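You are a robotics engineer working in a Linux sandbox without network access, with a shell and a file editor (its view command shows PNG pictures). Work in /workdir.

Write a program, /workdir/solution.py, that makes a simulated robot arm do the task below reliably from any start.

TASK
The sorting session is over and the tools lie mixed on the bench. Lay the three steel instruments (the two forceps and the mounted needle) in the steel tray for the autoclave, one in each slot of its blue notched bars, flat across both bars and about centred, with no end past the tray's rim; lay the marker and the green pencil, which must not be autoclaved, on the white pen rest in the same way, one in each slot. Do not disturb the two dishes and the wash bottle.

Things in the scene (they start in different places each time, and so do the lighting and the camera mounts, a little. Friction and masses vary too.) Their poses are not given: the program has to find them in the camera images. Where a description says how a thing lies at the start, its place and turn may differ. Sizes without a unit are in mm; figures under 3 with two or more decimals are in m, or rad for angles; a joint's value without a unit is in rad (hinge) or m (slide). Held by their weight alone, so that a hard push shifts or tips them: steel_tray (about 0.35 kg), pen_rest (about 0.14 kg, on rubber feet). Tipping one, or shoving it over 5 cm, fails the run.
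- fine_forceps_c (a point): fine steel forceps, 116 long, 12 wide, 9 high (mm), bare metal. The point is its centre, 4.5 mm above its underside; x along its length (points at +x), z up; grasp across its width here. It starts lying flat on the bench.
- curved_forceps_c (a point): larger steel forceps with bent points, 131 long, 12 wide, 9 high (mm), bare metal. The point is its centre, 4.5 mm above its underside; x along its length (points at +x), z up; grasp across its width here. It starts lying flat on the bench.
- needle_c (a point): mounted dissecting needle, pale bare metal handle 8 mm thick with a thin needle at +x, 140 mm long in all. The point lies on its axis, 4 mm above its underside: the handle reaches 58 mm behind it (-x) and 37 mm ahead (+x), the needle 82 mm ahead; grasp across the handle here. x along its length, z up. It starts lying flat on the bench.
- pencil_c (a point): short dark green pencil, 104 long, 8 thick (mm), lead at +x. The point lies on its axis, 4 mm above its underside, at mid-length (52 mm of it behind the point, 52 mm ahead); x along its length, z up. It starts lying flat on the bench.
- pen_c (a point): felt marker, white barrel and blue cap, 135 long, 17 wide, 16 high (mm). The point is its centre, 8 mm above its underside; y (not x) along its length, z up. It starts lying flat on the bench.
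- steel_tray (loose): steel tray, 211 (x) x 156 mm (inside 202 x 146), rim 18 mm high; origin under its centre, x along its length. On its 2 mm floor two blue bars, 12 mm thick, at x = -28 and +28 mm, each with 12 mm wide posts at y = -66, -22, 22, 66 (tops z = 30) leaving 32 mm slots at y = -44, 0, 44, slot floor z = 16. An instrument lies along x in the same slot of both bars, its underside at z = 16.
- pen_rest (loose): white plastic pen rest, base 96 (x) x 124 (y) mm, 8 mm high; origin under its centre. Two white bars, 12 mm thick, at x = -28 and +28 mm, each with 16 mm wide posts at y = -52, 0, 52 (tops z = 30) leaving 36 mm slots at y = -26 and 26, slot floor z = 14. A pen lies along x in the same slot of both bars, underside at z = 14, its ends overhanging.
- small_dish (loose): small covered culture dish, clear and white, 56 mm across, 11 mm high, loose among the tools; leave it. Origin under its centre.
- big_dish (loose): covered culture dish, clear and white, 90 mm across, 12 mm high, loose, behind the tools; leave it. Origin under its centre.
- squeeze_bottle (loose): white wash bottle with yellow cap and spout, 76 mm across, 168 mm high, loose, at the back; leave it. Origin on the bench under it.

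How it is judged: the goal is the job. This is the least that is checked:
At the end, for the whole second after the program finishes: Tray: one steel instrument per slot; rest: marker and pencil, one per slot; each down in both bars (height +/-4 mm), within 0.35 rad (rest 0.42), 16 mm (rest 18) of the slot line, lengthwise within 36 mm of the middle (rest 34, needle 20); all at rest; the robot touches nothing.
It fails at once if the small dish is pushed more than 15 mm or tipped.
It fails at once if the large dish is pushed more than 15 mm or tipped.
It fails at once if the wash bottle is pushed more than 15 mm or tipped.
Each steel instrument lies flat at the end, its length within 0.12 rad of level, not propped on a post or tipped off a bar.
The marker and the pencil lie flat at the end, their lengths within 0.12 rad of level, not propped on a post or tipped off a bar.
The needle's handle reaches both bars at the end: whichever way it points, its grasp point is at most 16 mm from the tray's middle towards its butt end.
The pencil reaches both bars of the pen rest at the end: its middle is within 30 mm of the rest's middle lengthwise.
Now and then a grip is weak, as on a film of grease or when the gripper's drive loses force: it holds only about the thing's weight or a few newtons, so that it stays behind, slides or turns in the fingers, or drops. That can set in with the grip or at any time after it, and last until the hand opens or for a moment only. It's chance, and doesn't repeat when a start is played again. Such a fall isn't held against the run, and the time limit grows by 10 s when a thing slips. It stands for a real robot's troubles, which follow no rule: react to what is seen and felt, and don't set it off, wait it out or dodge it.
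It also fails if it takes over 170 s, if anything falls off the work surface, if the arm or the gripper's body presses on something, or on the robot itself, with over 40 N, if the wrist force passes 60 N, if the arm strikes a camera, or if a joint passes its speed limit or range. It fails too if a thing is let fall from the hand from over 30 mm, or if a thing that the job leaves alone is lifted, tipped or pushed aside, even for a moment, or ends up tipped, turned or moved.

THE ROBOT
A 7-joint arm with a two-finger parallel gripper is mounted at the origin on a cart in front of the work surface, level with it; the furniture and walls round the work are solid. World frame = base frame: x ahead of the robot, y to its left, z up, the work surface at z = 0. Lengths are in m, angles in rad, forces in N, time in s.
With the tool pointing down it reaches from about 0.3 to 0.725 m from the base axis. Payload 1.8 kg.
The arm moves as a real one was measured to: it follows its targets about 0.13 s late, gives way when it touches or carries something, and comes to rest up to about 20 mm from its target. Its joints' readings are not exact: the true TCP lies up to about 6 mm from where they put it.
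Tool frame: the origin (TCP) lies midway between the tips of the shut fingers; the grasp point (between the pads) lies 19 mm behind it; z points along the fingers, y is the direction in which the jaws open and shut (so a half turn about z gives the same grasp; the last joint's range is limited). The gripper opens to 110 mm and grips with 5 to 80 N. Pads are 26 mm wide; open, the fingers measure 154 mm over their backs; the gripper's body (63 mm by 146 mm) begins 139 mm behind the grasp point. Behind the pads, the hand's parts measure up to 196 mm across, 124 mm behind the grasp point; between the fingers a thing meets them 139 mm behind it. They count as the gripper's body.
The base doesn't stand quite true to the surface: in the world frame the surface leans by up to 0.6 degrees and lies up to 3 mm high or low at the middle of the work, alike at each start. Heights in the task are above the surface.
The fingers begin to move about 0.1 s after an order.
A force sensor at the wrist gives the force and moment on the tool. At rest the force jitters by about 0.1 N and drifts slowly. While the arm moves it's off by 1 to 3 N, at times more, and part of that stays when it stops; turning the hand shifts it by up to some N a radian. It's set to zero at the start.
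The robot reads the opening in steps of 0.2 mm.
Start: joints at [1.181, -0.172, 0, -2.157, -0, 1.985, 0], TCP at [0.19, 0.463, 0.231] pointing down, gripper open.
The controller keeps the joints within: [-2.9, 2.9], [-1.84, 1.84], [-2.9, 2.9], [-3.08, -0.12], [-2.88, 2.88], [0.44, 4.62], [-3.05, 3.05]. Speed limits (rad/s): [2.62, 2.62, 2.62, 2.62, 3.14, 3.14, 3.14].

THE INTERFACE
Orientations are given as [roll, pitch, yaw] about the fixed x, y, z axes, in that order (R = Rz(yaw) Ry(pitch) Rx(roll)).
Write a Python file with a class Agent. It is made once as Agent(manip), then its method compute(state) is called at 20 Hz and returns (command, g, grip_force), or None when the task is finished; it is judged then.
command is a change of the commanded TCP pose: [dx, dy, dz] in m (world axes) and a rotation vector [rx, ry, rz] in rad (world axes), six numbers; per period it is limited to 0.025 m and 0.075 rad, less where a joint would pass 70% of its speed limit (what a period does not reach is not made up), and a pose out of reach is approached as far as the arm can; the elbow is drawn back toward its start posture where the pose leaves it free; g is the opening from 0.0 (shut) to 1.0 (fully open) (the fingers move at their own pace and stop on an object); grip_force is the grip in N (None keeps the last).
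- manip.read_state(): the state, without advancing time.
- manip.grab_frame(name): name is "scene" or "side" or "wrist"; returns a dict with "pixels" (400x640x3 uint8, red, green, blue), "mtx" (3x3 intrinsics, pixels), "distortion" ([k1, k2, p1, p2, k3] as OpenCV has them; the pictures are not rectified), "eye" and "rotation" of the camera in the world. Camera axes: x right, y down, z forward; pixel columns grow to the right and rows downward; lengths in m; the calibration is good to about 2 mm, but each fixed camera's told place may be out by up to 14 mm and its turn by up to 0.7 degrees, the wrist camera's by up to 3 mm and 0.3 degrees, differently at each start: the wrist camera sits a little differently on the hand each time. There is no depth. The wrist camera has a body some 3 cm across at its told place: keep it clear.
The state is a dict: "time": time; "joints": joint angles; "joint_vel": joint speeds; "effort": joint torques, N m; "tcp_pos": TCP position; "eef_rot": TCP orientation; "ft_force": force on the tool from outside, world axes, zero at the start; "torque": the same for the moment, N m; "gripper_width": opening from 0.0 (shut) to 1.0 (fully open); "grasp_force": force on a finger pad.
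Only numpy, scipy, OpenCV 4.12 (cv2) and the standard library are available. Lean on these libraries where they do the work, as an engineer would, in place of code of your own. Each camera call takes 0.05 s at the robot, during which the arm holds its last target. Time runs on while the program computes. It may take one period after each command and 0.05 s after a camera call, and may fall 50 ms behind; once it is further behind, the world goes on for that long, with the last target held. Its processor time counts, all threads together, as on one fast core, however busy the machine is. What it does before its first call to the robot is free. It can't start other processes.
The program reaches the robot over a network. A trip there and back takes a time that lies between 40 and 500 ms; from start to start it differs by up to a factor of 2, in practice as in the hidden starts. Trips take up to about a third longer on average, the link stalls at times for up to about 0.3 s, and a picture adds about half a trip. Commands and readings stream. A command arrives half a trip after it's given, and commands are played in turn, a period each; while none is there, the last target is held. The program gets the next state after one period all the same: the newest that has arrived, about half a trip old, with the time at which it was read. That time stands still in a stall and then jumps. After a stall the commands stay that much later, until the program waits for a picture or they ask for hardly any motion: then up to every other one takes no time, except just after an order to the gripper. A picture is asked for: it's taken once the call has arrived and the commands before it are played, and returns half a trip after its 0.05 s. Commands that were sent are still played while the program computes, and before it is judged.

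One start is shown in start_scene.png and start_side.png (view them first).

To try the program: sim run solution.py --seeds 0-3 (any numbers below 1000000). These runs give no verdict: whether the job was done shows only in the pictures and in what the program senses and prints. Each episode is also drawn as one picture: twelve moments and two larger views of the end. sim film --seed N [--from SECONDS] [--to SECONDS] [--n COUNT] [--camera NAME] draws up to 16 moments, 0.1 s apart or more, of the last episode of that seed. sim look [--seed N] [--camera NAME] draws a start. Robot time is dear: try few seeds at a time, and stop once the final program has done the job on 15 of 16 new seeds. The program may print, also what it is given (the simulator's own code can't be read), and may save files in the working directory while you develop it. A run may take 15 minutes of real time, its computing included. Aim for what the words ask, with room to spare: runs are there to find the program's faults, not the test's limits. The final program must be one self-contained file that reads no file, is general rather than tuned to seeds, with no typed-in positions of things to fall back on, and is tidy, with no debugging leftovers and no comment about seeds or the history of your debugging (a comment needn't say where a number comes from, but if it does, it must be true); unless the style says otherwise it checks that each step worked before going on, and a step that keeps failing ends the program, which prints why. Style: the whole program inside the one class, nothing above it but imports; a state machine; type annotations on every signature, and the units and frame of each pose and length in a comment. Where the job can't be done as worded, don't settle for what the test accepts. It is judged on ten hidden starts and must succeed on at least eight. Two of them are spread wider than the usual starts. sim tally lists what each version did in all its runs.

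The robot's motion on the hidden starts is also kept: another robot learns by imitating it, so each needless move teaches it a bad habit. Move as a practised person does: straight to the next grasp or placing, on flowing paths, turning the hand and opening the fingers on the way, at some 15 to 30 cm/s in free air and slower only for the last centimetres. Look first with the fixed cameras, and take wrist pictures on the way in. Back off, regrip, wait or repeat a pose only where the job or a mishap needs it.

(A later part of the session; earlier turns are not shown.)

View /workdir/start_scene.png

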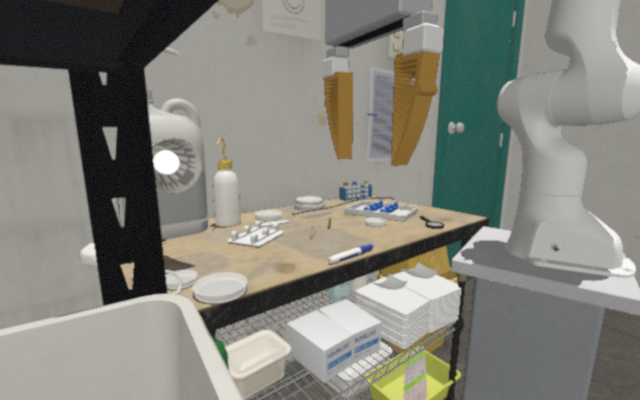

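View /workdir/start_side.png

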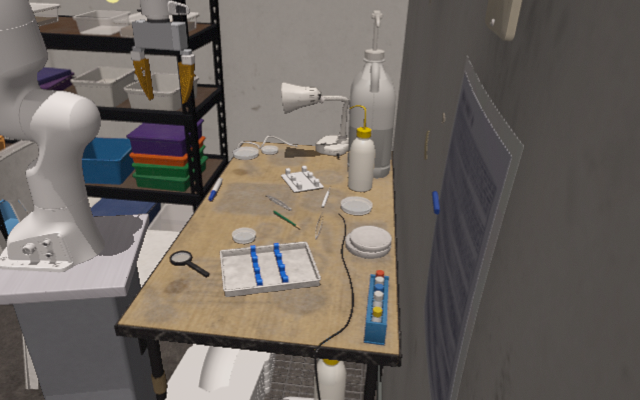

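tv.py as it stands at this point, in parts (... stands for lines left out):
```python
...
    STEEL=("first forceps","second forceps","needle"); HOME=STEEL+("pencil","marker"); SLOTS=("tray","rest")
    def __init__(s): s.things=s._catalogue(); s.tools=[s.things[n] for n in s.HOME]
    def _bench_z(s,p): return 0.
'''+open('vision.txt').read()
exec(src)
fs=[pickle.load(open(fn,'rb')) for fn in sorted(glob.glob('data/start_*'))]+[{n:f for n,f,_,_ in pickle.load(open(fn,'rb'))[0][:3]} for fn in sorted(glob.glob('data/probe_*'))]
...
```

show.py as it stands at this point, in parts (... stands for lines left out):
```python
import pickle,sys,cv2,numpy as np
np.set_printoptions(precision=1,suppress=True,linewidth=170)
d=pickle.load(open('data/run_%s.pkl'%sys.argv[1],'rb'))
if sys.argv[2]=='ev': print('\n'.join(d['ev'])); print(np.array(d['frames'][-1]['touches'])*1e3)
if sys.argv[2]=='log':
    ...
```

```bash
cd /workdir; cat > ed.py <<'E'
class F:
    def __init__(s,n): s.n=n; s.s=open(n).read()
    def rep(s,a,b):
        assert s.s.count(a)==1,(s.s.count(a),a); s.s=s.s.replace(a,b)
    def between(s,a,b,new):
        i=s.s.index(a); j=s.s.index(b,i) if b else len(s.s); s.s=s.s[:i]+new+s.s[j:]
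    def save(s): open(s.n,'w').write(s.s)
E
python3 - <<'E'
from ed import F
f=F('plan.txt')
f.between('        self.force, self.squeeze','    def _goal','''        self.force, self.squeeze = np.array(state["ft_force"]), state["grasp_force"]
        self.joints = np.array(state["joints"])
        self.in_air |= self.hand[2] > self._bench_z(self.hand) + 0.045
        self.backlog = max(0.0, self.backlog - 0.05) if fresh else min(8.0, self.backlog + 1)
        if fresh and self.in_air and self.history:
            # The delay is not known exactly: count only what no nearby command explains.
            due = np.array(self.history)[-self.trip - 2 - round(self.backlog):][:3 + round(self.backlog)]
            target = self.hand - self.sag
            unexplained = target - np.clip(target, due.min(axis=0), due.max(axis=0))
            limit = np.array([0.015, 0.015, 0.012, 0.04, 0.04, 0.05])  # m and rad
            step = np.clip(self.GAIN * unexplained, -limit / 15, limit / 15)
            self.sag = np.clip(self.sag + step, -limit, limit)

    def _jacobian(self) -> np.ndarray:
        """The hand's speed and spin (world axes) per unit of each joint's speed."""
        place, axes, columns = np.zeros(3), np.eye(3), []  # a link's origin (m) and axes, world
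        for (offset, rise, twist), angle in zip(self.LINKS, self.joints):
            place = place + offset * axes[:, 0]
            axes = axes @ Rotation.from_euler("XZ", [twist * np.pi / 2, angle]).as_matrix()
            place = place + rise * axes[:, 2]
            columns.append(np.r_[np.cross(axes[:, 2], self.hand[:3] - place), axes[:, 2]])
        return np.transpose(columns)

    def _expect(self) -> None:
        """Advance by one period the hand pose that an arm with no friction would have."""
        for _ in range(2):
            self.pace += 0.5 * (0.2 * (self.wanted - self.ideal) - self.pace)
            self.ideal = self.ideal + self.pace
        self.history.append(self.ideal)

    def _command(self) -> np.ndarray:
        """The next period's change of the commanded pose: m and a rotation vector, world axes."""
        if len(self.plan):
            self.aim, self.plan = self.aim + self.plan[0], self.plan[1:]
        jacobian = self._jacobian()
        moves = np.linalg.pinv(jacobian) @ (self.aim - self.sag - self.wanted)  # rad, per joint
        self.wanted = self.aim - self.sag
        self._expect()
        # Lead each joint by its friction and by its own share of the lag, to keep paths true.
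        self.sense = np.clip(self.sense + moves / self.DELTA, -1, 1)
        lead = jacobian @ (self.JOINT_FRICTION * self.sense + self.JOINT_LAG * moves / self.PERIOD)
        step = self.wanted + lead - self.sent
        step[:3] /= max(1.0, np.linalg.norm(step[:3]) / 0.022)
        step[3:] /= max(1.0, np.linalg.norm(step[3:]) / 0.072)
        before, self.sent = self.sent, self.sent + step
        turn = self._orientation(self.sent) * self._orientation(before).inv()
        return np.r_[step[:3], turn.as_rotvec()]

''')
f.between('        self.history.extend([self.sent] * waited)','        self._sense(state)','''        for _ in range(waited):
            self._expect()
        self.waits.append(waited)
        self.trip, self.backlog = int(np.clip(np.median(self.waits) - 1, 1, 12)), 0.0
''')
f.rep('''            miss = np.abs(self._to_local(goal[[0, 1, 5]], self.hand[:2]))
''','''            soon = self.hand + self.PRED*(self.wanted - self.history[-self.trip - 1])
            miss = np.abs(self._to_local(goal[[0, 1, 5]], soon[:2]))
''')
f.rep("abs(self.hand[5] - goal[5])","abs(soon[5] - goal[5])")
f.save()
f=F('main.txt')
f.between("        self.history = deque","        self.sag =",'''        self.wanted = None           # the aim, less the sag
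        self.ideal = None            # hand pose of a lagging arm without friction
        self.pace = np.zeros(6)      # its change per half period
        self.history = deque(maxlen=24)  # its hand poses in the last periods
        self.waits = []              # periods that each wrist picture took
        self.trip = 4                # periods that the network takes there and back
        self.backlog = 0.0           # periods by which stalls may have made the commands late
        self.sense = np.zeros(7)     # each joint's latest direction, -1 to 1
''')
f.rep("    PALE, BLUE","""    # The arm's links: offset (m), rise (m) and twist (quarter turns), as modified DH parameters.
    LINKS = ((0, 0.333, 0), (0, 0, -1), (0, 0.316, 1), (0.0825, 0, 1), (-0.0825, 0.384, -1),
             (0, 0, 1), (0.088, 0, 1))
    JOINT_FRICTION = np.array([4, 1, 4, 3, 18, 12, 18]) / 1000      # rad a joint stops short
    JOINT_LAG = np.array([-30, 0, -40, 10, -70, 25, -30]) / 1000    # s beyond the arm's mean lag
    GAIN=.2; DELTA=.01; PRED=1

    PALE, BLUE""")
f.save()
f=F('states.txt')
f.rep("self.aim, self.sent = self.hand.copy(), self.hand.copy()","self.aim, self.wanted, self.ideal, self.sent = (self.hand.copy() for _ in range(4))")
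f.save()
E
sh build.sh; cat > msim.py <<'E'
from fit import *
from multiprocessing import Pool
X=np.load('model.npy'); P=X[:35].reshape(5,7)
def run(cfg):
    rng=np.random.default_rng(0); a=Agent(None); a.bottle=np.array([2.,2]); a.eye_in_hand=np.zeros(3)
    a.GAIN,a.DELTA,a.PRED,ff,fl=cfg; a.JOINT_FRICTION=a.JOINT_FRICTION*ff; a.JOINT_LAG=a.JOINT_LAG*fl
    S=dict(q=Q0.copy(),v=np.zeros(7),I=np.zeros(7),u=Q0.copy(),t=0.); p,r=pose(Q0); S.update(p=p,r=r); pipe=[np.zeros(6)]*4; tr=[]
    def adv(c):
        pipe.append(c); c=pipe.pop(0); S['p']=S['p']+c[:3]; S['r']=R.from_rotvec(c[3:])*S['r']; u0=S['u'].copy(); u0[2]*=.96; u=ik(u0,S['p'],S['r'],0)
        for k in range(4): S['q'],S['v'],S['I']=step(P,S['q'],S['v'],S['I'],S['u']+(u-S['u'])*(k+1)/4)
        S['u']=u; S['t']+=.05; p,r=pose(S['q']); tr.append(p)
        return dict(time=S['t'],joints=S['q'],tcp_pos=p,eef_rot=r.as_euler('xyz'),gripper_width=.3,grasp_force=0,ft_force=[0,0,9*(p[2]<0)])
    a._sense(adv(np.zeros(6))); a.aim,a.wanted,a.ideal,a.sent=(a.hand.copy() for _ in range(4)); a.history.extend([a.sent]*24); out=[]
    for n in range(24):
        g=np.array([rng.uniform(.35,.62),rng.uniform(-.25,.35),.072,0,0,rng.uniform(-1.5,1.5)*(n%2)])
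        a._travel(g)
        while len(a.plan)>2: a._sense(adv(a._command()))
        for k in range(5): st=adv(np.zeros(6)); a._expect()
        a._sense(st); g[:2]+=rng.normal(0,.002,2); a._travel(g); t0=S['t']; tr.clear()
        for _ in a._lower(0,.022,(.004,.004)): a._sense(adv(a._command()))
        T=np.array(tr); e=np.linalg.norm(T[:,:2]-g[:2],axis=1)*1e3
        out.append((S['t']-t0,e[0],e[T[:,2]<.014].max(),e[-1],(T[-2,2]-T[-1,2])*2e4))
        for k in range(8): a._sense(adv(a._command()))
    return cfg,np.mean(out,0),np.max(out,0)
if __name__=='__main__':
    np.set_printoptions(precision=2)
    for r in Pool(4).map(run,eval(sys.argv[1])): print(*r)
E
OMP_NUM_THREADS=1 python3 msim.py "[(.2,.01,0,0,0),(.2,.01,1,0,0),(.2,.01,1,1,1),(.2,.01,1,1,0),(.1,.01,1,1,1),(.1,.02,1,1,1),(.1,.005,1,1,1),(.05,.01,1,1,1),(0,.01,1,1,1),(.1,.01,0,1,1),(.1,.01,1,.7,.7),(.1,.01,1,1.3,1.3)]"
```

```text
(0.2, 0.01, 0, 0, 0) [ 1.1   7.97  3.19  2.11 31.66] [ 1.3  13.51  7.02  6.09 86.83]
(0.2, 0.01, 1, 0, 0) [ 1.03  7.99  3.65  2.69 35.66] [ 1.1  13.5   6.78  5.96 86.82]
(0.2, 0.01, 1, 1, 1) [ 1.01  7.8   4.17  3.41 39.53] [ 1.05 16.05  6.41  5.52 58.69]
(0.2, 0.01, 1, 1, 0) [ 1.    9.2   4.21  2.83 41.23] [ 1.1  16.73  6.79  5.36 86.75]
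(0.1, 0.01, 1, 1, 1) [ 1.01  7.84  3.29  2.63 37.32] [ 1.2  15.55  5.85  4.92 59.27]
(0.1, 0.02, 1, 1, 1) [ 1.03  7.92  2.86  2.16 36.89] [ 1.5  15.87  4.85  4.17 59.28]
(0.1, 0.005, 1, 1, 1) [ 1.01  7.74  4.29  3.21 36.93] [ 1.1  15.13  6.78  5.34 59.35]
(0.05, 0.01, 1, 1, 1) [ 1.07  7.76  2.41  1.86 34.84] [ 1.5  15.09  4.79  3.66 59.74]
(0, 0.01, 1, 1, 1) [ 1.25  7.45  2.93  2.5  34.28] [ 3.8  15.1   5.75  5.44 39.24]
(0.1, 0.01, 0, 1, 1) [ 1.14  7.76  3.    2.23 35.75] [ 1.55 15.56  6.04  4.92 57.56]
(0.1, 0.01, 1, 0.7, 0.7) [ 1.02  7.6   2.89  2.35 35.36] [ 1.1  15.39  4.56  3.96 59.51]
(0.1, 0.01, 1, 1.3, 1.3) [ 1.06  8.53  4.    2.91 37.58] [ 1.55 16.96  6.92  6.11 59.07]
```

```bash
cd /workdir; sed -i 's/self.pace += 0.5 \*/self.pace += 0.35 */' plan.txt; sh build.sh; OMP_NUM_THREADS=1 python3 msim.py "[(g,d,1,a,b) for g in (.04,.08,.14) for d,a,b in((.02,0,0),(.02,.7,1),(.02,1,1),(.035,1,1))]"
```

```text
(0.04, 0.02, 1, 0, 0) [ 1.03  8.02  4.    3.46 32.  ] [ 1.15 14.45  7.48  6.93 59.96]
(0.04, 0.02, 1, 0.7, 1) [ 1.04  7.05  2.58  2.33 33.74] [ 1.55 14.12  4.4   4.23 39.98]
(0.04, 0.02, 1, 1, 1) [ 1.1   7.69  2.78  2.07 34.12] [ 1.6  15.07  5.42  4.06 38.04]
(0.04, 0.035, 1, 1, 1) [ 1.11  7.45  3.46  2.66 29.65] [ 1.55 15.47  6.01  4.5  40.97]
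(0.08, 0.02, 1, 0, 0) [ 1.04  8.28  3.88  3.05 30.62] [ 1.2  14.03  6.71  6.03 59.81]
(0.08, 0.02, 1, 0.7, 1) [ 1.03  7.28  2.5   2.01 30.06] [ 1.1  14.7   4.59  4.09 60.03]
(0.08, 0.02, 1, 1, 1) [ 1.05  7.84  2.6   1.91 32.19] [ 1.55 15.73  4.84  4.04 59.81]
(0.08, 0.035, 1, 1, 1) [ 1.06  7.7   3.14  2.19 27.88] [ 1.3  14.8   5.71  3.95 59.9 ]
(0.14, 0.02, 1, 0, 0) [ 1.06  8.2   3.71  2.55 28.67] [ 1.2  13.67  7.    6.37 59.84]
(0.14, 0.02, 1, 0.7, 1) [ 1.05  7.3   2.89  2.31 27.9 ] [ 1.15 14.44  4.71  4.71 59.84]
(0.14, 0.02, 1, 1, 1) [ 1.03  8.02  3.25  2.42 31.19] [ 1.1  15.79  4.96  4.86 59.61]
(0.14, 0.035, 1, 1, 1) [ 1.05  7.77  3.39  2.23 29.31] [ 1.15 14.81  5.32  4.74 59.81]
```

```bash
cd /workdir; cat > an5.py <<'E'
import pickle,cv2,numpy as np
from solution import Agent
d=pickle.load(open('data/run_41085.pkl','rb')); o=[]
for i in (5,11,12):
    f=d['frames'][i]['f']; v=Agent._view(f); k=np.ones((7,7),np.uint8)
    g=lambda x:cv2.cvtColor(np.clip(x*255,0,255).astype(np.uint8),cv2.COLOR_GRAY2BGR)
    c=v.cool-np.median(v.cool[80:120,200:280])
    r=[f['pixels'][...,::-1],g(c*5+.5),g(cv2.morphologyEx(v.light,cv2.MORPH_TOPHAT,k)*4),g(v.cool/1.3)]
    o.append(np.hstack([cv2.resize(x[20:380,70:380],None,fx=1.5,fy=1.5) for x in r]))
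cv2.imwrite('m.png',np.vstack(o))
E
python3 an5.py
```

View /workdir/m.png

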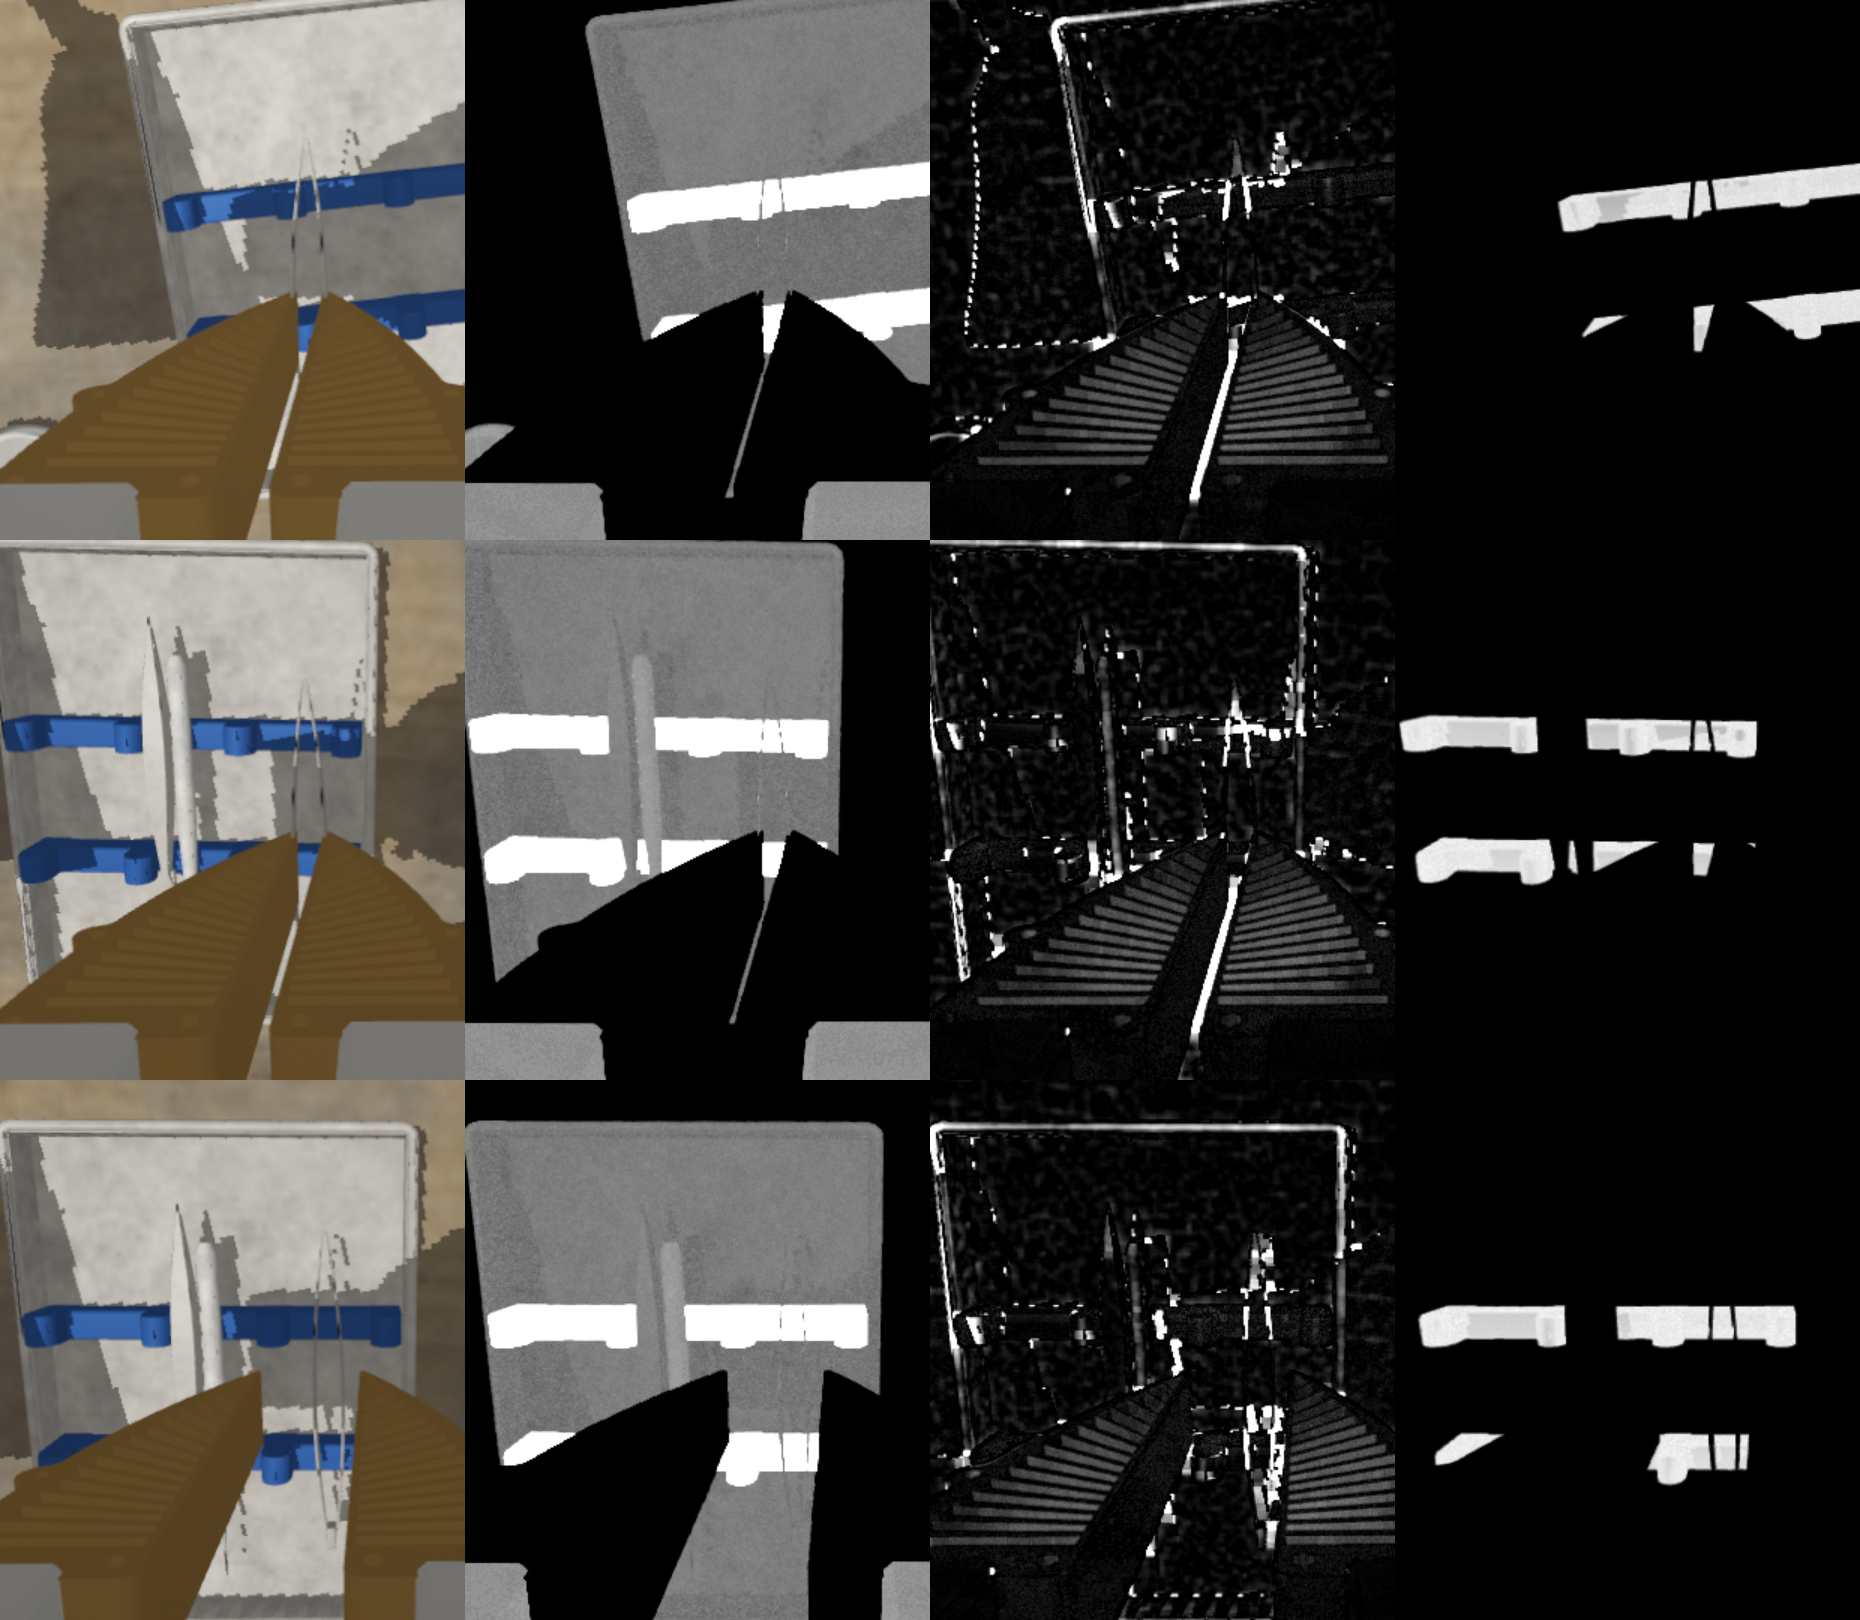

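```bash
cd /workdir; cat > states.txt <<'E'
    # ------------------------------------------------------------------ states

    def _survey(self) -> Generator[None, None, str]:
        """Calibrate the wrist camera on the fingertips and read the bench from the side camera."""
        self.aim, self.wanted, self.ideal, self.sent = (self.hand.copy() for _ in range(4))
        self.history.extend([self.ideal] * self.history.maxlen)
        view, turn = self._view(self.manip.grab_frame("wrist")), self._orientation(self.hand)
        self.mount = self._mount_error(view, self.hand[:3], turn)
        self.eye_in_hand = turn.inv().apply(view.eye - self.hand[:3]) + self.mount
        self.rot_in_hand = turn.inv().as_matrix() @ view.rot
        for _ in range(3):
            self._read_bench(self._view(self.manip.grab_frame("side")))
            if all(holder.pose is not None for holder in self.holders):
                return "CHOOSE"
            yield
        return self._give_up("the tray or the pen rest can't be seen")

    def _choose(self) -> Generator[None, None, str]:
        """Pick the tool that begins the shortest round through all that are left."""
        yield from self.chores
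        left = [tool for tool in self.tools if tool.slot is None]
        if not left:
            print("All five tools lie in their slots.")
            return "FINISH"
        seen = [tool for tool in left if tool.pose is not None]
        if not seen:
            self.tool = left[0]
            return "SEARCH"
        self.tool = min(itertools.permutations(seen), key=self._round_length)[0]
        return "APPROACH"

    def _approach(self) -> Generator[None, None, str]:
        """Go above the tool, shaping the hand on the way, and measure it with the wrist camera."""
        tool = self.tool
        tool.tries += 1
        if tool.tries > self.MAX_TRIES:
            return self._give_up(f"the {tool.name} could not be put away in {self.MAX_TRIES} tries")
        if self.time > self.TIME_LIMIT:
            return self._give_up("the time is up")
        for _ in range(2):
            self.grasp = self._plan_grasp(tool)
            self._travel(self._raised(self.grasp.pose, self.CARRY_Z))
            yield from self._follow(self.grasp.opening if tool.exact else self.PEEK)
            if tool.base > 0:  # in a holder, where SEARCH has just measured it
                break
            view = self._look()
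            if not self._measure(view, tool):
                return self._lost("is not where it was seen", tool.pose)
            if self._in_sight(view, tool) > 0.6:
                break
        self.grasp = self._plan_grasp(tool)
        return "GRASP"

    def _grasp(self) -> Generator[None, None, str]:
        """Lower the fingertips to the surface on both sides of the tool and close them."""
        tool, grasp = self.tool, self.grasp
        self.opening = grasp.opening
        top = self.POST_TOP if tool.base > 0 else tool.height  # m above the bench
        high = yield from self._lower(grasp.pose, top + 0.01, (0.006, 0.004))
        if high is None:
            return self._blocked("APPROACH")
        self.aim[2] -= np.hypot(*grasp.pose[3:5]) * (grasp.opening - tool.width) / 2
        yield from self._move_fingers(0.0)
        if abs(self.width + self.PAD_GIVE - tool.width) > 0.004:
            print(f"{self.time:.1f} s: the fingers did not close on the {tool.name}; trying again.")
            yield from self._move_fingers(max(grasp.opening, self.width + 0.006))
            tool.exact = False
            return "APPROACH" if tool.base == 0 else self._lost("may have moved", tool.pose)
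        if tool.base == 0 and abs(high) < (0.006 if self.touches else 0.012):
            self.touches.append(self.hand[:3].copy())
        if tool.origin is None:
            tool.origin = tool.pose
        grasp.ahead = self._to_local(self.hand[[0, 1, 5]], tool.pose[:2])[0]
        grasp.turn = np.pi * round((tool.pose[2] - self.hand[5]) / np.pi)
        self.holding = True
        return "CARRY"

    def _carry(self) -> Generator[None, None, str]:
        """Take the tool to a free slot, feeling all the way that it is still held."""
        tool, grasp = self.tool, self.grasp
        holder = self.things[self.HOME[tool.name]]
        # A tool that could only be taken far from its middle goes back to the bench first.
        grasp.slot = self._free_slot(holder) if abs(grasp.ahead) < 0.015 else None
        self._travel(self._raised(self._plan_release(holder), self.CARRY_Z))
        look = grasp.slot is not None and not holder.visited
        yield from self._follow(0.0, 2 if look else 6)
        if self._dropped():
            return self._slipped()
        if look:
            holder.visited = self._measure(self._look(), holder)
            if not holder.visited:
                tool.tries += 1
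                if tool.tries > self.MAX_TRIES:
                    return self._give_up(f"the {holder.name} is not where it was seen")
                self._find_large(self._side_look(), holder)
                return "CARRY"
        return "PLACE"

    def _place(self) -> Generator[None, None, str]:
        """Lower the tool until the bars are felt to bear it, and let go."""
        tool, grasp = self.tool, self.grasp
        holder = self.things[self.HOME[tool.name]]
        high = yield from self._lower(self._plan_release(holder), 0.024, (0.004, 0.004))
        if self._dropped():
            return self._slipped()
        if high is None or (high > 0.008 and not grasp.retried):
            grasp.retried, holder.visited = True, False
            return self._blocked("CARRY")
        tool.pose = np.r_[self._to_world(self.hand[[0, 1, 5]], [grasp.ahead, 0]),
                          self.hand[5] + grasp.turn]
        self.holding = False
        yield from self._move_fingers(tool.width + 0.014)
        if grasp.slot is None:
            tool.base, tool.exact = 0.0, False
            return "APPROACH"
        if abs(high) > 0.008:
            return self._lost("was set down at an unexpected height", tool.pose)
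        tool.slot, tool.base = grasp.slot, self.SLOT_FLOOR[holder.name]
        return "CHECK" if self._free_slot(holder) is None else "CHOOSE"

    def _check(self) -> Generator[None, None, str]:
        """On leaving a full holder, see that each of its tools shows in its slot."""
        holder = self.things[self.HOME[self.tool.name]]
        self._travel(self._raised(self.aim, self.CARRY_Z))
        yield from self._follow(self.opening)
        view = self._look()
        self._measure(view, holder)
        for tool in self.tools:
            if self.HOME[tool.name] == holder.name and self._slot_is_bare(view, tool):
                self.tool = tool
                return self._lost("does not show in its slot", tool.pose)
        return "CHOOSE"

    def _search(self) -> Generator[None, None, str]:
        """Look for the tool where it was lost, then with the side camera, then along the bench."""
        tool = self.tool
        if self.hint is not None:
            yield from self._search_at(self.hint)
            self.hint = None
        if tool.pose is None and not tool.side_tried:
            tool.side_tried = True
            self._find_tools(self._side_look(), [tool])
        ends = sorted((holder.pose[:2] for holder in self.holders), key=self._distance)  # m, world
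        for share in (0.25, 0.75, 1.0, 0.0):
            if tool.pose is None and self.time < self.TIME_LIMIT:
                yield from self._search_at(ends[0] + share * (ends[1] - ends[0]))
        if tool.pose is None:
            return self._give_up(f"the {tool.name} can't be found")
        tool.slot = self._slot_of(tool)
        if tool.slot is None:
            return "APPROACH"
        print(f"{self.time:.1f} s: the {tool.name} lies well in a slot.")
        return "CHOOSE"

    def _finish(self) -> Generator[None, None, str]:
        """Come to rest clear of everything."""
        if self._goal()[2] < self._bench_z(self.aim) + self.CARRY_Z - 0.01:
            self._travel(self._raised(self._goal(), self.CARRY_Z))
        yield from self._follow(self.opening, 0)
        return "DONE"

    # ------------------------------------------------------------------ mishaps

    def _give_up(self, reason: str) -> str:
        """Say why the job ends early; returns the next state."""
        print(f"Stopping: {reason}.")
        return "FINISH"

    def _blocked(self, retry: str) -> str:
        """Allow more room after something has stopped the hand; returns the next state."""
        print(f"{self.time:.1f} s: something is in the way of the {self.tool.name}.")
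        self.berth += 0.01
        self.tool.tries += 1
        return retry if self.tool.tries <= self.MAX_TRIES else self._give_up("the way is blocked")

    def _slipped(self) -> str:
        """Brake because the tool has left the fingers; returns the next state."""
        tool = self.tool
        self.holding, self.opening = False, self.width
        self.plan = self.plan[:6] * np.linspace(1, 0, 6)[:len(self.plan), None]
        if tool.base == 0 and np.linalg.norm((self.hand - self.grasp.pose)[:3]) < 0.03:
            print(f"{self.time:.1f} s: the {tool.name} stayed behind; taking it again.")
            tool.exact = False
            return "APPROACH"
        return self._lost("slipped out", self.hand)

    def _lost(self, how: str, near: np.ndarray) -> str:
        """Forget the tool's pose, which was last near a point (m, world); returns the next state."""
        tool = self.tool
        print(f"{self.time:.1f} s: the {tool.name} {how}; looking for it.")
        self.hint = near[:2].copy()
        tool.pose, tool.exact, tool.slot, tool.base = None, False, None, 0.0
        return "SEARCH"

    def _search_at(self, spot: np.ndarray) -> Generator[None, None, None]:
        """Look for the tool round a spot (m, world x, y), on the bench and in the holders."""
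        tool, yaw = self.tool, self._goal()[5]
        xy = self._to_world(np.r_[spot, yaw], [-0.04, 0])  # m, world: the spot clears the fingers
        xy *= np.clip(np.linalg.norm(xy), 0.33, self.REACH - 0.04) / np.linalg.norm(xy)
        pose = self._raised(np.r_[xy, 0, 0, 0, yaw], self.SEARCH_Z)
        while self._room(pose[None])[0] < self.berth and np.linalg.norm(pose[:2]) > 0.4:
            pose[:2] *= 0.98
        self._travel(pose)
        yield from self._follow(self.STROKE, 0)
        view = self._look()
        near = [holder for holder in self.holders
                if self._in_sight(view, holder) > 0.4 and self._measure(view, holder)]
        streaks = self._streaks(view, self._gaze(view), (0.25, 0.25), 5)
        self._identify(view, [tool], streaks, self.GOOD_FIT)
        for holder in near:
            holder.visited = False
            if tool.pose is None:
                self._trace(view, tool, holder)

E
python3 - <<'E'
from ed import F
f=F('main.txt')
f.rep("    GAIN=.2; DELTA=.01; PRED=1\n","")
f.rep("[4, 1, 4, 3, 18, 12, 18]","[3, 1, 3, 2, 15, 10, 15]")
f.rep('''
    STROKE =''','''    # Safety fence of the cell (m, world x, y): a desk lamp overhangs the corner beyond both.
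    FENCE = (0.52, 0.495)

    STROKE =''')
f.rep("    GRIP =","""    PAD_GIVE = 0.003        # m by which the opening reads less than what is gripped
    PEEK = 0.075            # m, an opening that shows a roughly located tool between the fingers
    GRIP =""")
f.rep("SEARCH_Z = 0.17 ","SEARCH_Z = 0.13 ")
f.rep("\n    def __init__","    GOOD_FIT = 0.6          # least correlation of a model with a wrist picture\n\n    def __init__")
f.rep("        self.outline =","        self.holders = [self.things[name] for name in self.SLOTS]\n        self.outline =")
f.rep("        self.registered = False      # whether the side camera's error has been taken out\n","        self.side_shift = None       # correction of the side camera's told place, m, world\n")
f.rep("\n        self.time = 0.0","        self.berth = 0.012           # room kept round the hand, m\n\n        self.time = 0.0")
f.rep("        self.aim = None","        self.joints = None           # rad\n        self.aim = None")
f.rep("self.sense = np.zeros(7)     #","self.heading = np.zeros(7)   #")
f.rep("self.in_air = True\n","self.in_air = True           # whether nothing but the arm's own errors holds it back\n")
f.save()

f=F('plan.txt')
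f.rep('''    def _round_length''','''    def _distance(self, point: np.ndarray) -> float:
        """Level distance (m) from the hand to a world point."""
        return float(np.linalg.norm(point[:2] - self.aim[:2]))

    def _round_length''')
f.rep("holder: SimpleNamespace) -> int:","holder: SimpleNamespace) -> Optional[int]:")
f.rep('''        return max((abs(y - side), k) for k, y in enumerate(slots) if k not in used)[1]
''','''        free = [(abs(y - side), k) for k, y in enumerate(slots) if k not in used]
        return max(free)[1] if free else None

    def _slot_of(self, tool: SimpleNamespace) -> Optional[int]:
        """The slot of its own holder in which a tool lies alone and about centred, if any."""
        holder = self.things[self.HOME[tool.name]]
        used = {other.slot for other in self.tools if self.HOME[other.name] == holder.name}
        marks = self._to_world(tool.pose, [(-0.034, 0), (0, 0), (0.034, 0)])
        marks = self._to_local(holder.pose, marks)  # m, holder's frame
        for k, y in enumerate(self.SLOTS[holder.name]):
            if k not in used and abs(marks[1, 0]) < 0.012 \\
                    and np.abs(marks[:, 1] - y).max() < 0.018 - tool.width / 2:
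                return k
        return None
''')
f.between('        edges = self._to_local(tool.pose','    # ------------------------------------------------------------------ motion','''        under = [holder for holder in self.holders if self._over(holder, tool.pose, 0.0)]
        floor = self.FLOOR[under[0].name] if under else 0.0  # m above the bench
        edges = self._to_local(tool.pose, self._edges(tool)) - [0, 0, floor]  # m, tool's frame
        edges = edges[edges[:, 2] > 0.001]
        options = []
        for along, play in itertools.product(np.linspace(-0.032, 0.032, 17), (0.011, 0.008, 0.006)):
            back = tool.width / 2 + play + 0.002 + 0.6 * edges[:, 2]  # m; the fingers are wedges
            room = np.maximum(np.abs(edges[:, 0] - along) - self.PAD_HALF,
                              np.abs(edges[:, 1]) - back).min(initial=0.006)  # m
            off_centre = 0.15 * abs(along) + 0.004 * (abs(along) > 0.01)
            options.append((room + min(room, 0) + 0.7 * play - off_centre, along, play))
        _, along, play = max(options)
        xy = self._to_world(tool.pose, [along, 0])  # m, world
        home = self.things[self.HOME[tool.name]]
        return SimpleNamespace(
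            pose=self._pose_for(np.r_[xy, self._bench_z(xy) + floor], tool.pose[2], home.pose[2]),
            opening=tool.width + 2 * play,  # m
            ahead=0.0,      # the tool's middle along the tool frame's x once gripped, m
            turn=0.0,       # the tool's yaw less the hand's, rad
            slot=None,      # where it is to go; None for the bench
            retried=False)

    def _plan_release(self, holder: SimpleNamespace) -> np.ndarray:
        """Hand pose that lays the held tool in its slot, with the fingers between the bars."""
        grasp = self.grasp
        spot, height = self.tool.origin, 0.0  # world pose; m above the bench
        if grasp.slot is not None:
            xy = self._to_world(holder.pose, [0, self.SLOTS[holder.name][grasp.slot]])  # m, world
            spot, height = np.r_[xy, holder.pose[2]], self.SLOT_FLOOR[holder.name]
        pose = self._pose_for(np.r_[spot[:2], self._bench_z(spot) + height], spot[2], holder.pose[2])
        pose[:2] = self._to_world(pose[[0, 1, 5]], [-np.clip(grasp.ahead, -0.002, 0.002), 0])
        return pose

    def _pose_for(self, tcp: np.ndarray, line: float, after: float) -> np.ndarray:
        """Hand pose at tcp (m, world) with the jaws across the direction line (rad, world).

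        It takes the least turning on the way to the yaw after, and leans only to gain room.
        """
        bearing = np.arctan2(tcp[1], tcp[0])
        yaws = bearing + self._wrap(line - bearing, np.pi) + np.pi * np.array([-1, 0, 1])
        poses = np.array([np.r_[tcp, lean * np.cos(yaw), lean * np.sin(yaw), yaw]
                          for yaw in yaws if abs(yaw - bearing) < 2.8  # the last joint's range
                          for lean in np.linspace(-0.5, 0.5, 21)])
        costs = (np.abs(poses[:, 5] - self._goal()[5]) + 0.9 * np.abs(poses[:, 5] - after)
                 + 12 * np.hypot(poses[:, 3], poses[:, 4])
                 + 300 * np.maximum(0.0, self.berth - self._room(poses)))
        return poses[costs.argmin()]

    def _room(self, poses: np.ndarray) -> np.ndarray:
        """For each hand pose, the level distance (m) from the hand to the fence and the bottle."""
        body = [(x, y, z) for x in (-0.032, 0, 0.032) for y in (-0.073, -0.036, 0, 0.036, 0.073)
                for z in (-0.158, -0.22)] + [self.eye_in_hand + [0.015, 0, 0]]  # m, tool frame
        low = [(0, -0.06, -0.075), (0, 0.06, -0.075)]  # the fingers' backs, m, tool frame
        if self.holding:
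            low += [(share * self.tool.half[0], 0, 0) for share in (-1, -0.5, 0.5, 1)]
        turns = self._orientation(poses).as_matrix()
        xy = np.einsum("pij,mj->pmi", turns[:, :2], np.array(body + low)) + poses[:, None, :2]
        room = (self.FENCE - xy[:, :len(body)]).max(axis=2).min(axis=1)
        if self.bottle is not None:
            radius = 0.045  # m, round the bottle's body and spout
            room = np.minimum(room, np.linalg.norm(xy - self.bottle, axis=2).min(axis=1) - radius)
        return room

''')
f.rep('''        self.force, self.squeeze = np.array(state["ft_force"]), state["grasp_force"]
        self.joints = np.array(state["joints"])
''','''        self.force, self.joints = np.array(state["ft_force"]), np.array(state["joints"])
''')
f.rep("            due = np.array(self.history)[-self.trip - 2 - round(self.backlog):][:3 + round(self.backlog)]\n","            late = round(self.backlog)\n            due = np.array(self.history)[-self.trip - 2 - late:][:3 + late]\n")
f.rep("self.GAIN","0.08"); f.rep("[0.015, 0.015, 0.012,","[0.02, 0.02, 0.012,")
f.rep("self.sense = np.clip(self.sense + moves / self.DELTA","self.heading = np.clip(self.heading + moves / 0.02")
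f.rep("        lead = jacobian @ (self.JOINT_FRICTION * self.sense + self.JOINT_LAG * moves / self.PERIOD)\n        step = self.wanted + lead - self.sent","        lead = self.JOINT_FRICTION * self.heading + self.JOINT_LAG * moves / self.PERIOD\n        step = self.wanted + jacobian @ lead - self.sent")
f.between('        away = (origin + change / 2)','    def _dropped','''        inward = np.r_[-(origin + pose)[:2], np.zeros(4)]
        for bow in np.arange(0, 0.11, 0.02):  # m
            path = share * change + 4 * share * (1 - share) * bow * inward / np.linalg.norm(inward)
            room = self._room(origin + path)
            if room.min() > min(0.025, room[0] - 0.004, room[-1] - 0.004):
                break
        self._blend(path, start)

    def _follow(self, opening: float, early: int = 2) -> Generator[None, None, None]:
        """Follow the plan until early periods before its end; set the opening (m) once clear."""
        while len(self.plan) > early and not self._dropped():
            if self.ideal[2] > self._bench_z(self.aim) + self.POST_TOP:
                self.opening = opening
            yield

    def _lower(self, pose: np.ndarray, gate: float,
               slack: Sequence[float]) -> Generator[None, None, Optional[float]]:
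        """Descend until contact, expected at the hand pose; returns how much higher (m) it came.

        The hand passes gate (m above the pose) only once it is within slack (m, tool frame's
        x and y) of its line. Returns None if it can't get there.
        """
        self._travel(np.r_[pose[:2], self._goal()[2], pose[3:]])
        brake = 0.5  # m/s^2
        speed, lined_up = 0.0, False  # m/s, downward
        patience = self.time + len(self.plan) * self.PERIOD + 1.5  # s
        loads = deque([self.force[2]], maxlen=14)  # N, felt in free air
        while self.aim[2] > pose[2] - 0.03 and not self._dropped():
            soon = self.hand + self.wanted - self.history[-self.trip - 1]  # hand pose to come
            miss = np.abs(self._to_local(pose[[0, 1, 5]], soon[:2])) / slack
            lined_up |= max(*miss, abs(soon[5] - pose[5]) / 0.05) < 1 + (self.time > patience)
            if not lined_up and self.time > patience + 1:
                return None
            high = self.hand[2] - pose[2]  # m
            self.in_air = high > 0.004
            if self.force[2] - np.median(loads) > self.TOUCH * (1 if high < 0.012 else 2):
                break
            if high > 0.012:
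                loads.append(self.force[2])
            left = max(0.0, self.aim[2] - pose[2] - (0.005 if lined_up else gate))  # m
            fastest = min(np.sqrt(2 * brake * left), left / (3 * self.PERIOD), 0.16)
            speed = min(max(fastest, self.CREEP * lined_up), speed + brake * self.PERIOD)
            self.aim[2] -= speed * self.PERIOD
            yield
        self.aim[2], self.in_air = self.hand[2] - 0.001, False
        return self.hand[2] - pose[2]

    def _move_fingers(self, opening: float) -> Generator[None, None, None]:
        """Order an opening (m) and wait until the fingers have let go, or have stopped shutting."""
        self.opening, first, deadline = opening, self.width, self.time + 1.5
        while self.time < deadline:
            before, then = self.width, self.time
            yield
            if opening > first:
                if self.width > (first + opening) / 2:
                    break
            elif self.time > then and first - self.width > 0.002 and before - self.width < 0.0005:
                break

''')
f.rep("self.width < 0.004","self.width < 0.003")
f.rep("and bowed round the bottle","and bowed round obstacles")
f.s+='''    def _side_look(self) -> SimpleNamespace:
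        """Take a picture with the side camera, corrected by what the wrist camera has seen."""
        view = self._view(self.manip.grab_frame("side"))
        if self.side_shift is not None:
            view.eye += self.side_shift + [0, 0, self._bench_z(self.aim)]
        return view

'''
f.save()

f=F('vision.txt')
f.between("                pose=None, ","        return things",'''                pose=None,      # x, y (m) and yaw (rad) in the world, once seen
                base=0.0,       # height of its underside above the bench, m
                exact=False,    # whether the wrist camera gave the pose
                visited=False,  # whether a holder has been measured from just above it
                origin=None,    # world pose from which a tool was first taken
                slot=None,      # index of the slot that a tool lies in
                side_tried=False, tries=0)
''')
f.rep('''        score, pose, parts = 0.0, streak, tool.parts
''','''        score, pose, parts = 0.0, streak, tool.parts
        strip = self._top_view(view, view.maps, streak, 0.004, np.array([30, 2]), 0.003)
        if (strip[..., 1:3].max(axis=(0, 1)) < 0.2 * np.array(parts[-1][1][1:]) / 255).any():
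            return score, pose, parts  # the tool's own colour is nowhere on the streak
''')
f.between("        pairs = list(itertools.product(tools","        found = []\n        for k in np.argsort",'''        streaks = [streak for streak in streaks if not self._taken(streak) and not any(
            holder.pose is not None and self._over(holder, streak, 0.0) for holder in self.holders)]
        pairs, fits, alike = list(itertools.product(tools, streaks)), [], {}
        for tool in tools:
            if id(tool.variants) not in alike:
                alike[id(tool.variants)] = [self._fit_streak(view, tool, s) for s in streaks]
            fits += alike[id(tool.variants)]
''')
f.rep("tool.pose, tool.parts, tool.score = pose, parts, score","tool.pose, tool.parts = pose, parts")
f.rep("        thing.score = score\n        if score < 0.68","        if score < self.GOOD_FIT")
f.between("        if not self.registered","    def _study",'''        if self.side_shift is None:  # the side camera's error is much the same for all it saw
            self.side_shift = np.r_[(pose - thing.pose)[:2], 0.0]
            if self.bottle is not None:
                self.bottle = self.bottle + self.side_shift[:2]
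            for other in self.things.values():
                if other.pose is not None:
                    other.pose = other.pose + self.side_shift
        thing.pose, thing.parts, thing.exact = pose, parts, True
        return True

    def _measure(self, view: SimpleNamespace, thing: SimpleNamespace) -> bool:
        """Refit a thing, looking farther round if it has moved; False if it isn't found."""
        if thing.exact and self._refit(view, thing):
            return True
        thing.exact = False
        return self._refit(view, thing)

    def _slot_is_bare(self, view: SimpleNamespace, tool: SimpleNamespace) -> bool:
        """Whether a wrist picture shows plainly that a tool is not in its slot."""
        holder = self.things[self.HOME[tool.name]]
        line = self.SLOTS[holder.name][tool.slot]  # m, holder's frame
        if tool.name in self.STEEL:  # steel shows as a gap in each blue bar
            marks, half, z = (-0.028, 0.028), np.array([3, 16]), tool.base
        else:  # a pen shows by the colour of its forward end
            marks = (0.036 * np.sign(np.cos(tool.pose[2] - holder.pose[2])),)
            half, z = np.array([8, 16]), tool.base + tool.height / 2
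        for x in marks:  # m, holder's frame
            pose = np.r_[self._to_world(holder.pose, [x, line]), holder.pose[2]]
            maps = self._top_view(view, view.maps, pose, z, half, 0.001)
            if maps[..., 3].mean() < 0.95:
                continue
            if tool.name in self.STEEL:
                profile = self._top_view(view, view.cool, pose, z, half, 0.001).mean(axis=1)
                if profile.min() > 0.75 * profile.max() > 0:
                    return True
            elif maps[..., 1:3].max(axis=2).mean() < 0.05:
                return True
        return False

    def _trace(self, view: SimpleNamespace, tool: SimpleNamespace,
               holder: SimpleNamespace) -> float:
        """Find a tool lying anyhow in a holder by its outline and colours; returns the score."""
        cell = 0.0015  # m
        base = self.SLOT_FLOOR[holder.name]  # m above the bench
        z = base + tool.height / 2
        half = np.full(2, int((np.hypot(*holder.half) + 0.05) / cell))
        eye = self._to_local(holder.pose, view.eye) - [0, 0, self._bench_z(holder.pose)]
        known = [(part, self.PALE) for part, paint in holder.parts
                 if paint == self.PALE and part[:, 2].max() > 0.01]
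        for other in self.tools:
            if other.pose is not None:
                known.append((self._to_local(holder.pose, self._to_world(other.pose, np.vstack(
                    [part for part, _ in other.parts]))) + [0, 0, other.base], self.PALE))
        known = self._render(known, eye, np.zeros(3), z, half, cell)[..., 0]
        maps = self._top_view(view, view.maps, holder.pose, z, half, cell)
        free = cv2.erode(((known == 0) & (maps[..., 3] > 0.99)).astype(np.float32), np.ones((3, 3)))
        light = self._top_view(view, view.light, holder.pose, z, 2 * half, cell / 2)
        dx, dy = (cv2.Sobel(light, cv2.CV_32F, *order, scale=1 / 8) for order in ((1, 0), (0, 1)))
        # Edge directions as doubled angles, faint edges counting almost as much as strong ones.
        grain = [free * cv2.pyrDown(part / (dx * dx + dy * dy + 0.015 ** 2))
                 for part in (dy * dy - dx * dx, -2 * dx * dy)]
        cool = self._top_view(view, cv2.erode(view.cool, np.ones((3, 3))), holder.pose, z, half, cell)
        bars = self._render(holder.parts, eye, np.zeros(3), z, half, cell)[..., 1]
        inner = cv2.erode(bars, np.ones((3, 3))) > 0.99
        covered = inner & (cool < 0.7 * np.percentile(cool[inner], 80)) if inner.any() else inner
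        covered = cv2.morphologyEx(covered * free, cv2.MORPH_CLOSE, np.ones((9, 1)))
        wood = cv2.dilate(maps[..., 0], np.ones((5, 5))) < np.median(maps[known > 0, 0]) - 0.4
        colour = free * (2 * covered - inner - wood).astype(np.float32)
        paint = tool.parts[-1][1]
        own = free * (maps[..., 2] if paint == self.GREEN else maps[..., 1] * (bars == 0))
        seen = cv2.merge([*grain, colour, own])

        size = np.full(2, int(tool.half[0] / cell) + 3)
        best, pose, shape = 0.0, None, None
        for parts, turn in itertools.product(tool.variants, np.linspace(0, 2 * np.pi, 120, False)):
            model = self._outline(parts, turn, size, cell)
            _, score, _, corner = cv2.minMaxLoc(cv2.matchTemplate(seen, model, cv2.TM_CCORR))
            if score > best:
                xy = self._to_world(holder.pose, (corner + size - half) * cell)  # m, world
                best, pose, shape = score, np.r_[xy, holder.pose[2] + turn], parts
        if best > 0.35:
            tool.pose, tool.parts, tool.base, tool.exact = pose, shape, base, True
        return best

    def _outline(self, parts: list, turn: float, half: np.ndarray, cell: float) -> np.ndarray:
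        """The kernel of _trace for a tool at the yaw turn (rad); half in cells, cell in m."""
        solid, painted = np.zeros((2, *(2 * half + 1)), np.uint8)
        thick = [part for part, _ in parts if np.ptp(part[:, 2]) > 0.002]
        for canvas, points in ((solid, np.vstack(thick)), (painted, parts[-1][0])):
            dots = self._to_world(np.r_[half, turn], points[:, :2] / cell)
            cv2.fillConvexPoly(canvas, cv2.convexHull((16 * dots).astype(np.int32)), 1, shift=4)
        painted = {self.PALE: 0 * solid, self.GREEN: solid, self.BLUE: painted}[parts[-1][1]]
        rim = solid - cv2.erode(solid, cv2.getStructuringElement(cv2.MORPH_CROSS, (3, 3)))
        rim = rim / rim.sum()
        return np.dstack([rim * np.cos(2 * turn), rim * np.sin(2 * turn), solid / solid.sum(),
                          0.5 * painted / max(painted.sum(), 1)]).astype(np.float32)

''')
f.between('''        low, high = self.outline.min(axis=0)''','    def _over','''        for thing in self.things.values():
            if thing.name not in self.HOME:
                self._find_large(view, thing)
        self._find_tools(view, self.tools)

    def _bench_box(self) -> tuple[np.ndarray, np.ndarray]:
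        """World pose of the bench's middle, and its half size (m; world x, y)."""
        low, high = self.outline.min(axis=0), self.outline.max(axis=0)
        return np.r_[(low + high) / 2, 0.0], (high - low) / 2

    def _find_large(self, view: SimpleNamespace, thing: SimpleNamespace) -> None:
        """Look all over the bench for a holder or a dish."""
        turned = thing.name in self.SLOTS
        turns = np.linspace(-1.48, 1.48, 17) if turned else np.zeros(1)
        _, pose = self._match(view, thing, *self._bench_box(), turns, 0.007 if turned else 0.004)
        turns = np.linspace(-0.1, 0.1, 5) if turned else np.zeros(1)
        score, pose = self._match(view, thing, pose, 0.015, turns, 0.003)
        if score > 0.6:
            thing.pose = pose

    def _find_tools(self, view: SimpleNamespace, tools: list) -> None:
        """Look all over the open bench for these tools."""
        streaks = [streak for streak in self._streaks(view, *self._bench_box(), 8) if not any(
            holder.pose is not None and self._over(holder, streak, 0.015)
            for holder in self.holders)]
        self._identify(view, tools, streaks, 0.58)

''')
f.save()
f=F('head.txt'); f.rep("from scipy.spatial import cKDTree\n",""); f.save()
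f=F('dbg.txt')
f.rep("    def _match(","""    def _lower(s,p,*a):
        r=yield from super()._lower(p,*a)
        s.ev.append('%.2f   lower high=%s miss=%s lean=%.2f'%(s.time,r if r is None else round(r*1e3,1),(s._to_local(p[[0,1,5]],s.hand[:2])*1e3).round(1),np.hypot(*p[3:5]))); return r
    def _trace(s,v,t,h):
        r=super()._trace(v,t,h); s.ev.append('   trace f%d %s %.2f %s'%(len(s.frames)-1,h.name,r,t.pose)); return r
    def _match(""")
f.rep("import pickle as _pk","np.set_printoptions(suppress=True)\nimport pickle as _pk")
f.rep("%s hand=%s err=%s w=%.1f'%(s.time,s.state,s.tool and s.tool.name,s.hand.round(3),((s.hand-s.aim)*1000).round(1),","%s hand=%s w=%.1f'%(s.time,s.state,s.tool and s.tool.name,s.hand[[0,1,2,5]].round(3),")
f.save()
E
sh build.sh; cat > rp.py <<'E'
import pickle,cv2,numpy as np
from solution import Agent
def load(k,i):
    d=pickle.load(open('data/run_%s.pkl'%k,'rb')); F=d['frames'][i]; a=Agent(None)
    for n,v in d['cal'].items(): setattr(a,n,v)
    a.touches=F['touches']; a.holding=F['holding']; a.width=F['st']['gripper_width']*.11; a.side_shift=np.zeros(3)
    for n,t in F['things'].items():
        for kk,v in t.items(): setattr(a.things[n],kk,v)
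    a.tool=a.things.get(F['tool']); v=a._view(F['f'])
    if F['n']=='wrist': v.eye+=v.rot@a.rot_in_hand.T@a.mount; a._mask_hand(v)
    return a,v,F
E
cat > an6.py <<'E'
from rp import *
o=[]
for i in (2,4,10):
    a,v,F=load('41085',i); t=a.tool; a.touches=[np.array([0,0,.004])]; t.exact=False; print(a._refit(v,t))
    for p in t.variants: print(a._match(v,t,t.pose,.009,np.linspace(-.035,.035,3),.0012,p)[0])
    h=np.array([140,30]); P=a._top_view(v,v.maps,t.pose,.0045,h,.0005); M=a._render(t.parts,a._to_local(t.pose,v.eye)-[0,0,.004],np.zeros(3),.0045,h,.0005)
    o.append(np.hstack([(P[...,0]/1.6+1)*P[...,3],M[...,0]]))
cv2.imwrite('m.png',cv2.resize(np.vstack(o)*255,None,fx=3,fy=3).clip(0,255).astype(np.uint8))
E
python3 an6.py; sim run debug.py --seeds 0-1
```

View /workdir/m.png

```text
False
0.511910617351532
0.5912749171257019
True
0.7829868197441101
0.8496686220169067
True
0.729159414768219
0.6115174889564514
seed 0: ran (41.86 s, 1.34 s of it while the program computed)
  peaks (forces smoothed over 0.04 s; joint_speed as a share of its limit): {'wrist_N': 12.77, 'joint_speed': 0.5}
  printed:
    All five tools lie in their slots.
    LOG 41085
seed 1: ran (26.71 s, 1.56 s of it while the program computed)
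  peaks (forces smoothed over 0.04 s; joint_speed as a share of its limit): {'wrist_N': 11.27, 'joint_speed': 0.36}
  printed:
    10.9 s: the needle stayed behind; taking it again.
    13.0 s: the fingers did not close on the needle; trying again.
    15.9 s: the needle stayed behind; taking it again.
    18.4 s: the fingers did not close on the needle; trying again.
    21.8 s: the fingers did not close on the needle; trying again.
    24.3 s: the fingers did not close on the needle; trying again.
    Stopping: the needle could not be put away in 6 tries.
    LOG 79932
seed 0 drawn, picture: /workdir/pics/film_18_0.png
seed 1 drawn, picture: /workdir/pics/film_18_1.png
2 run
```

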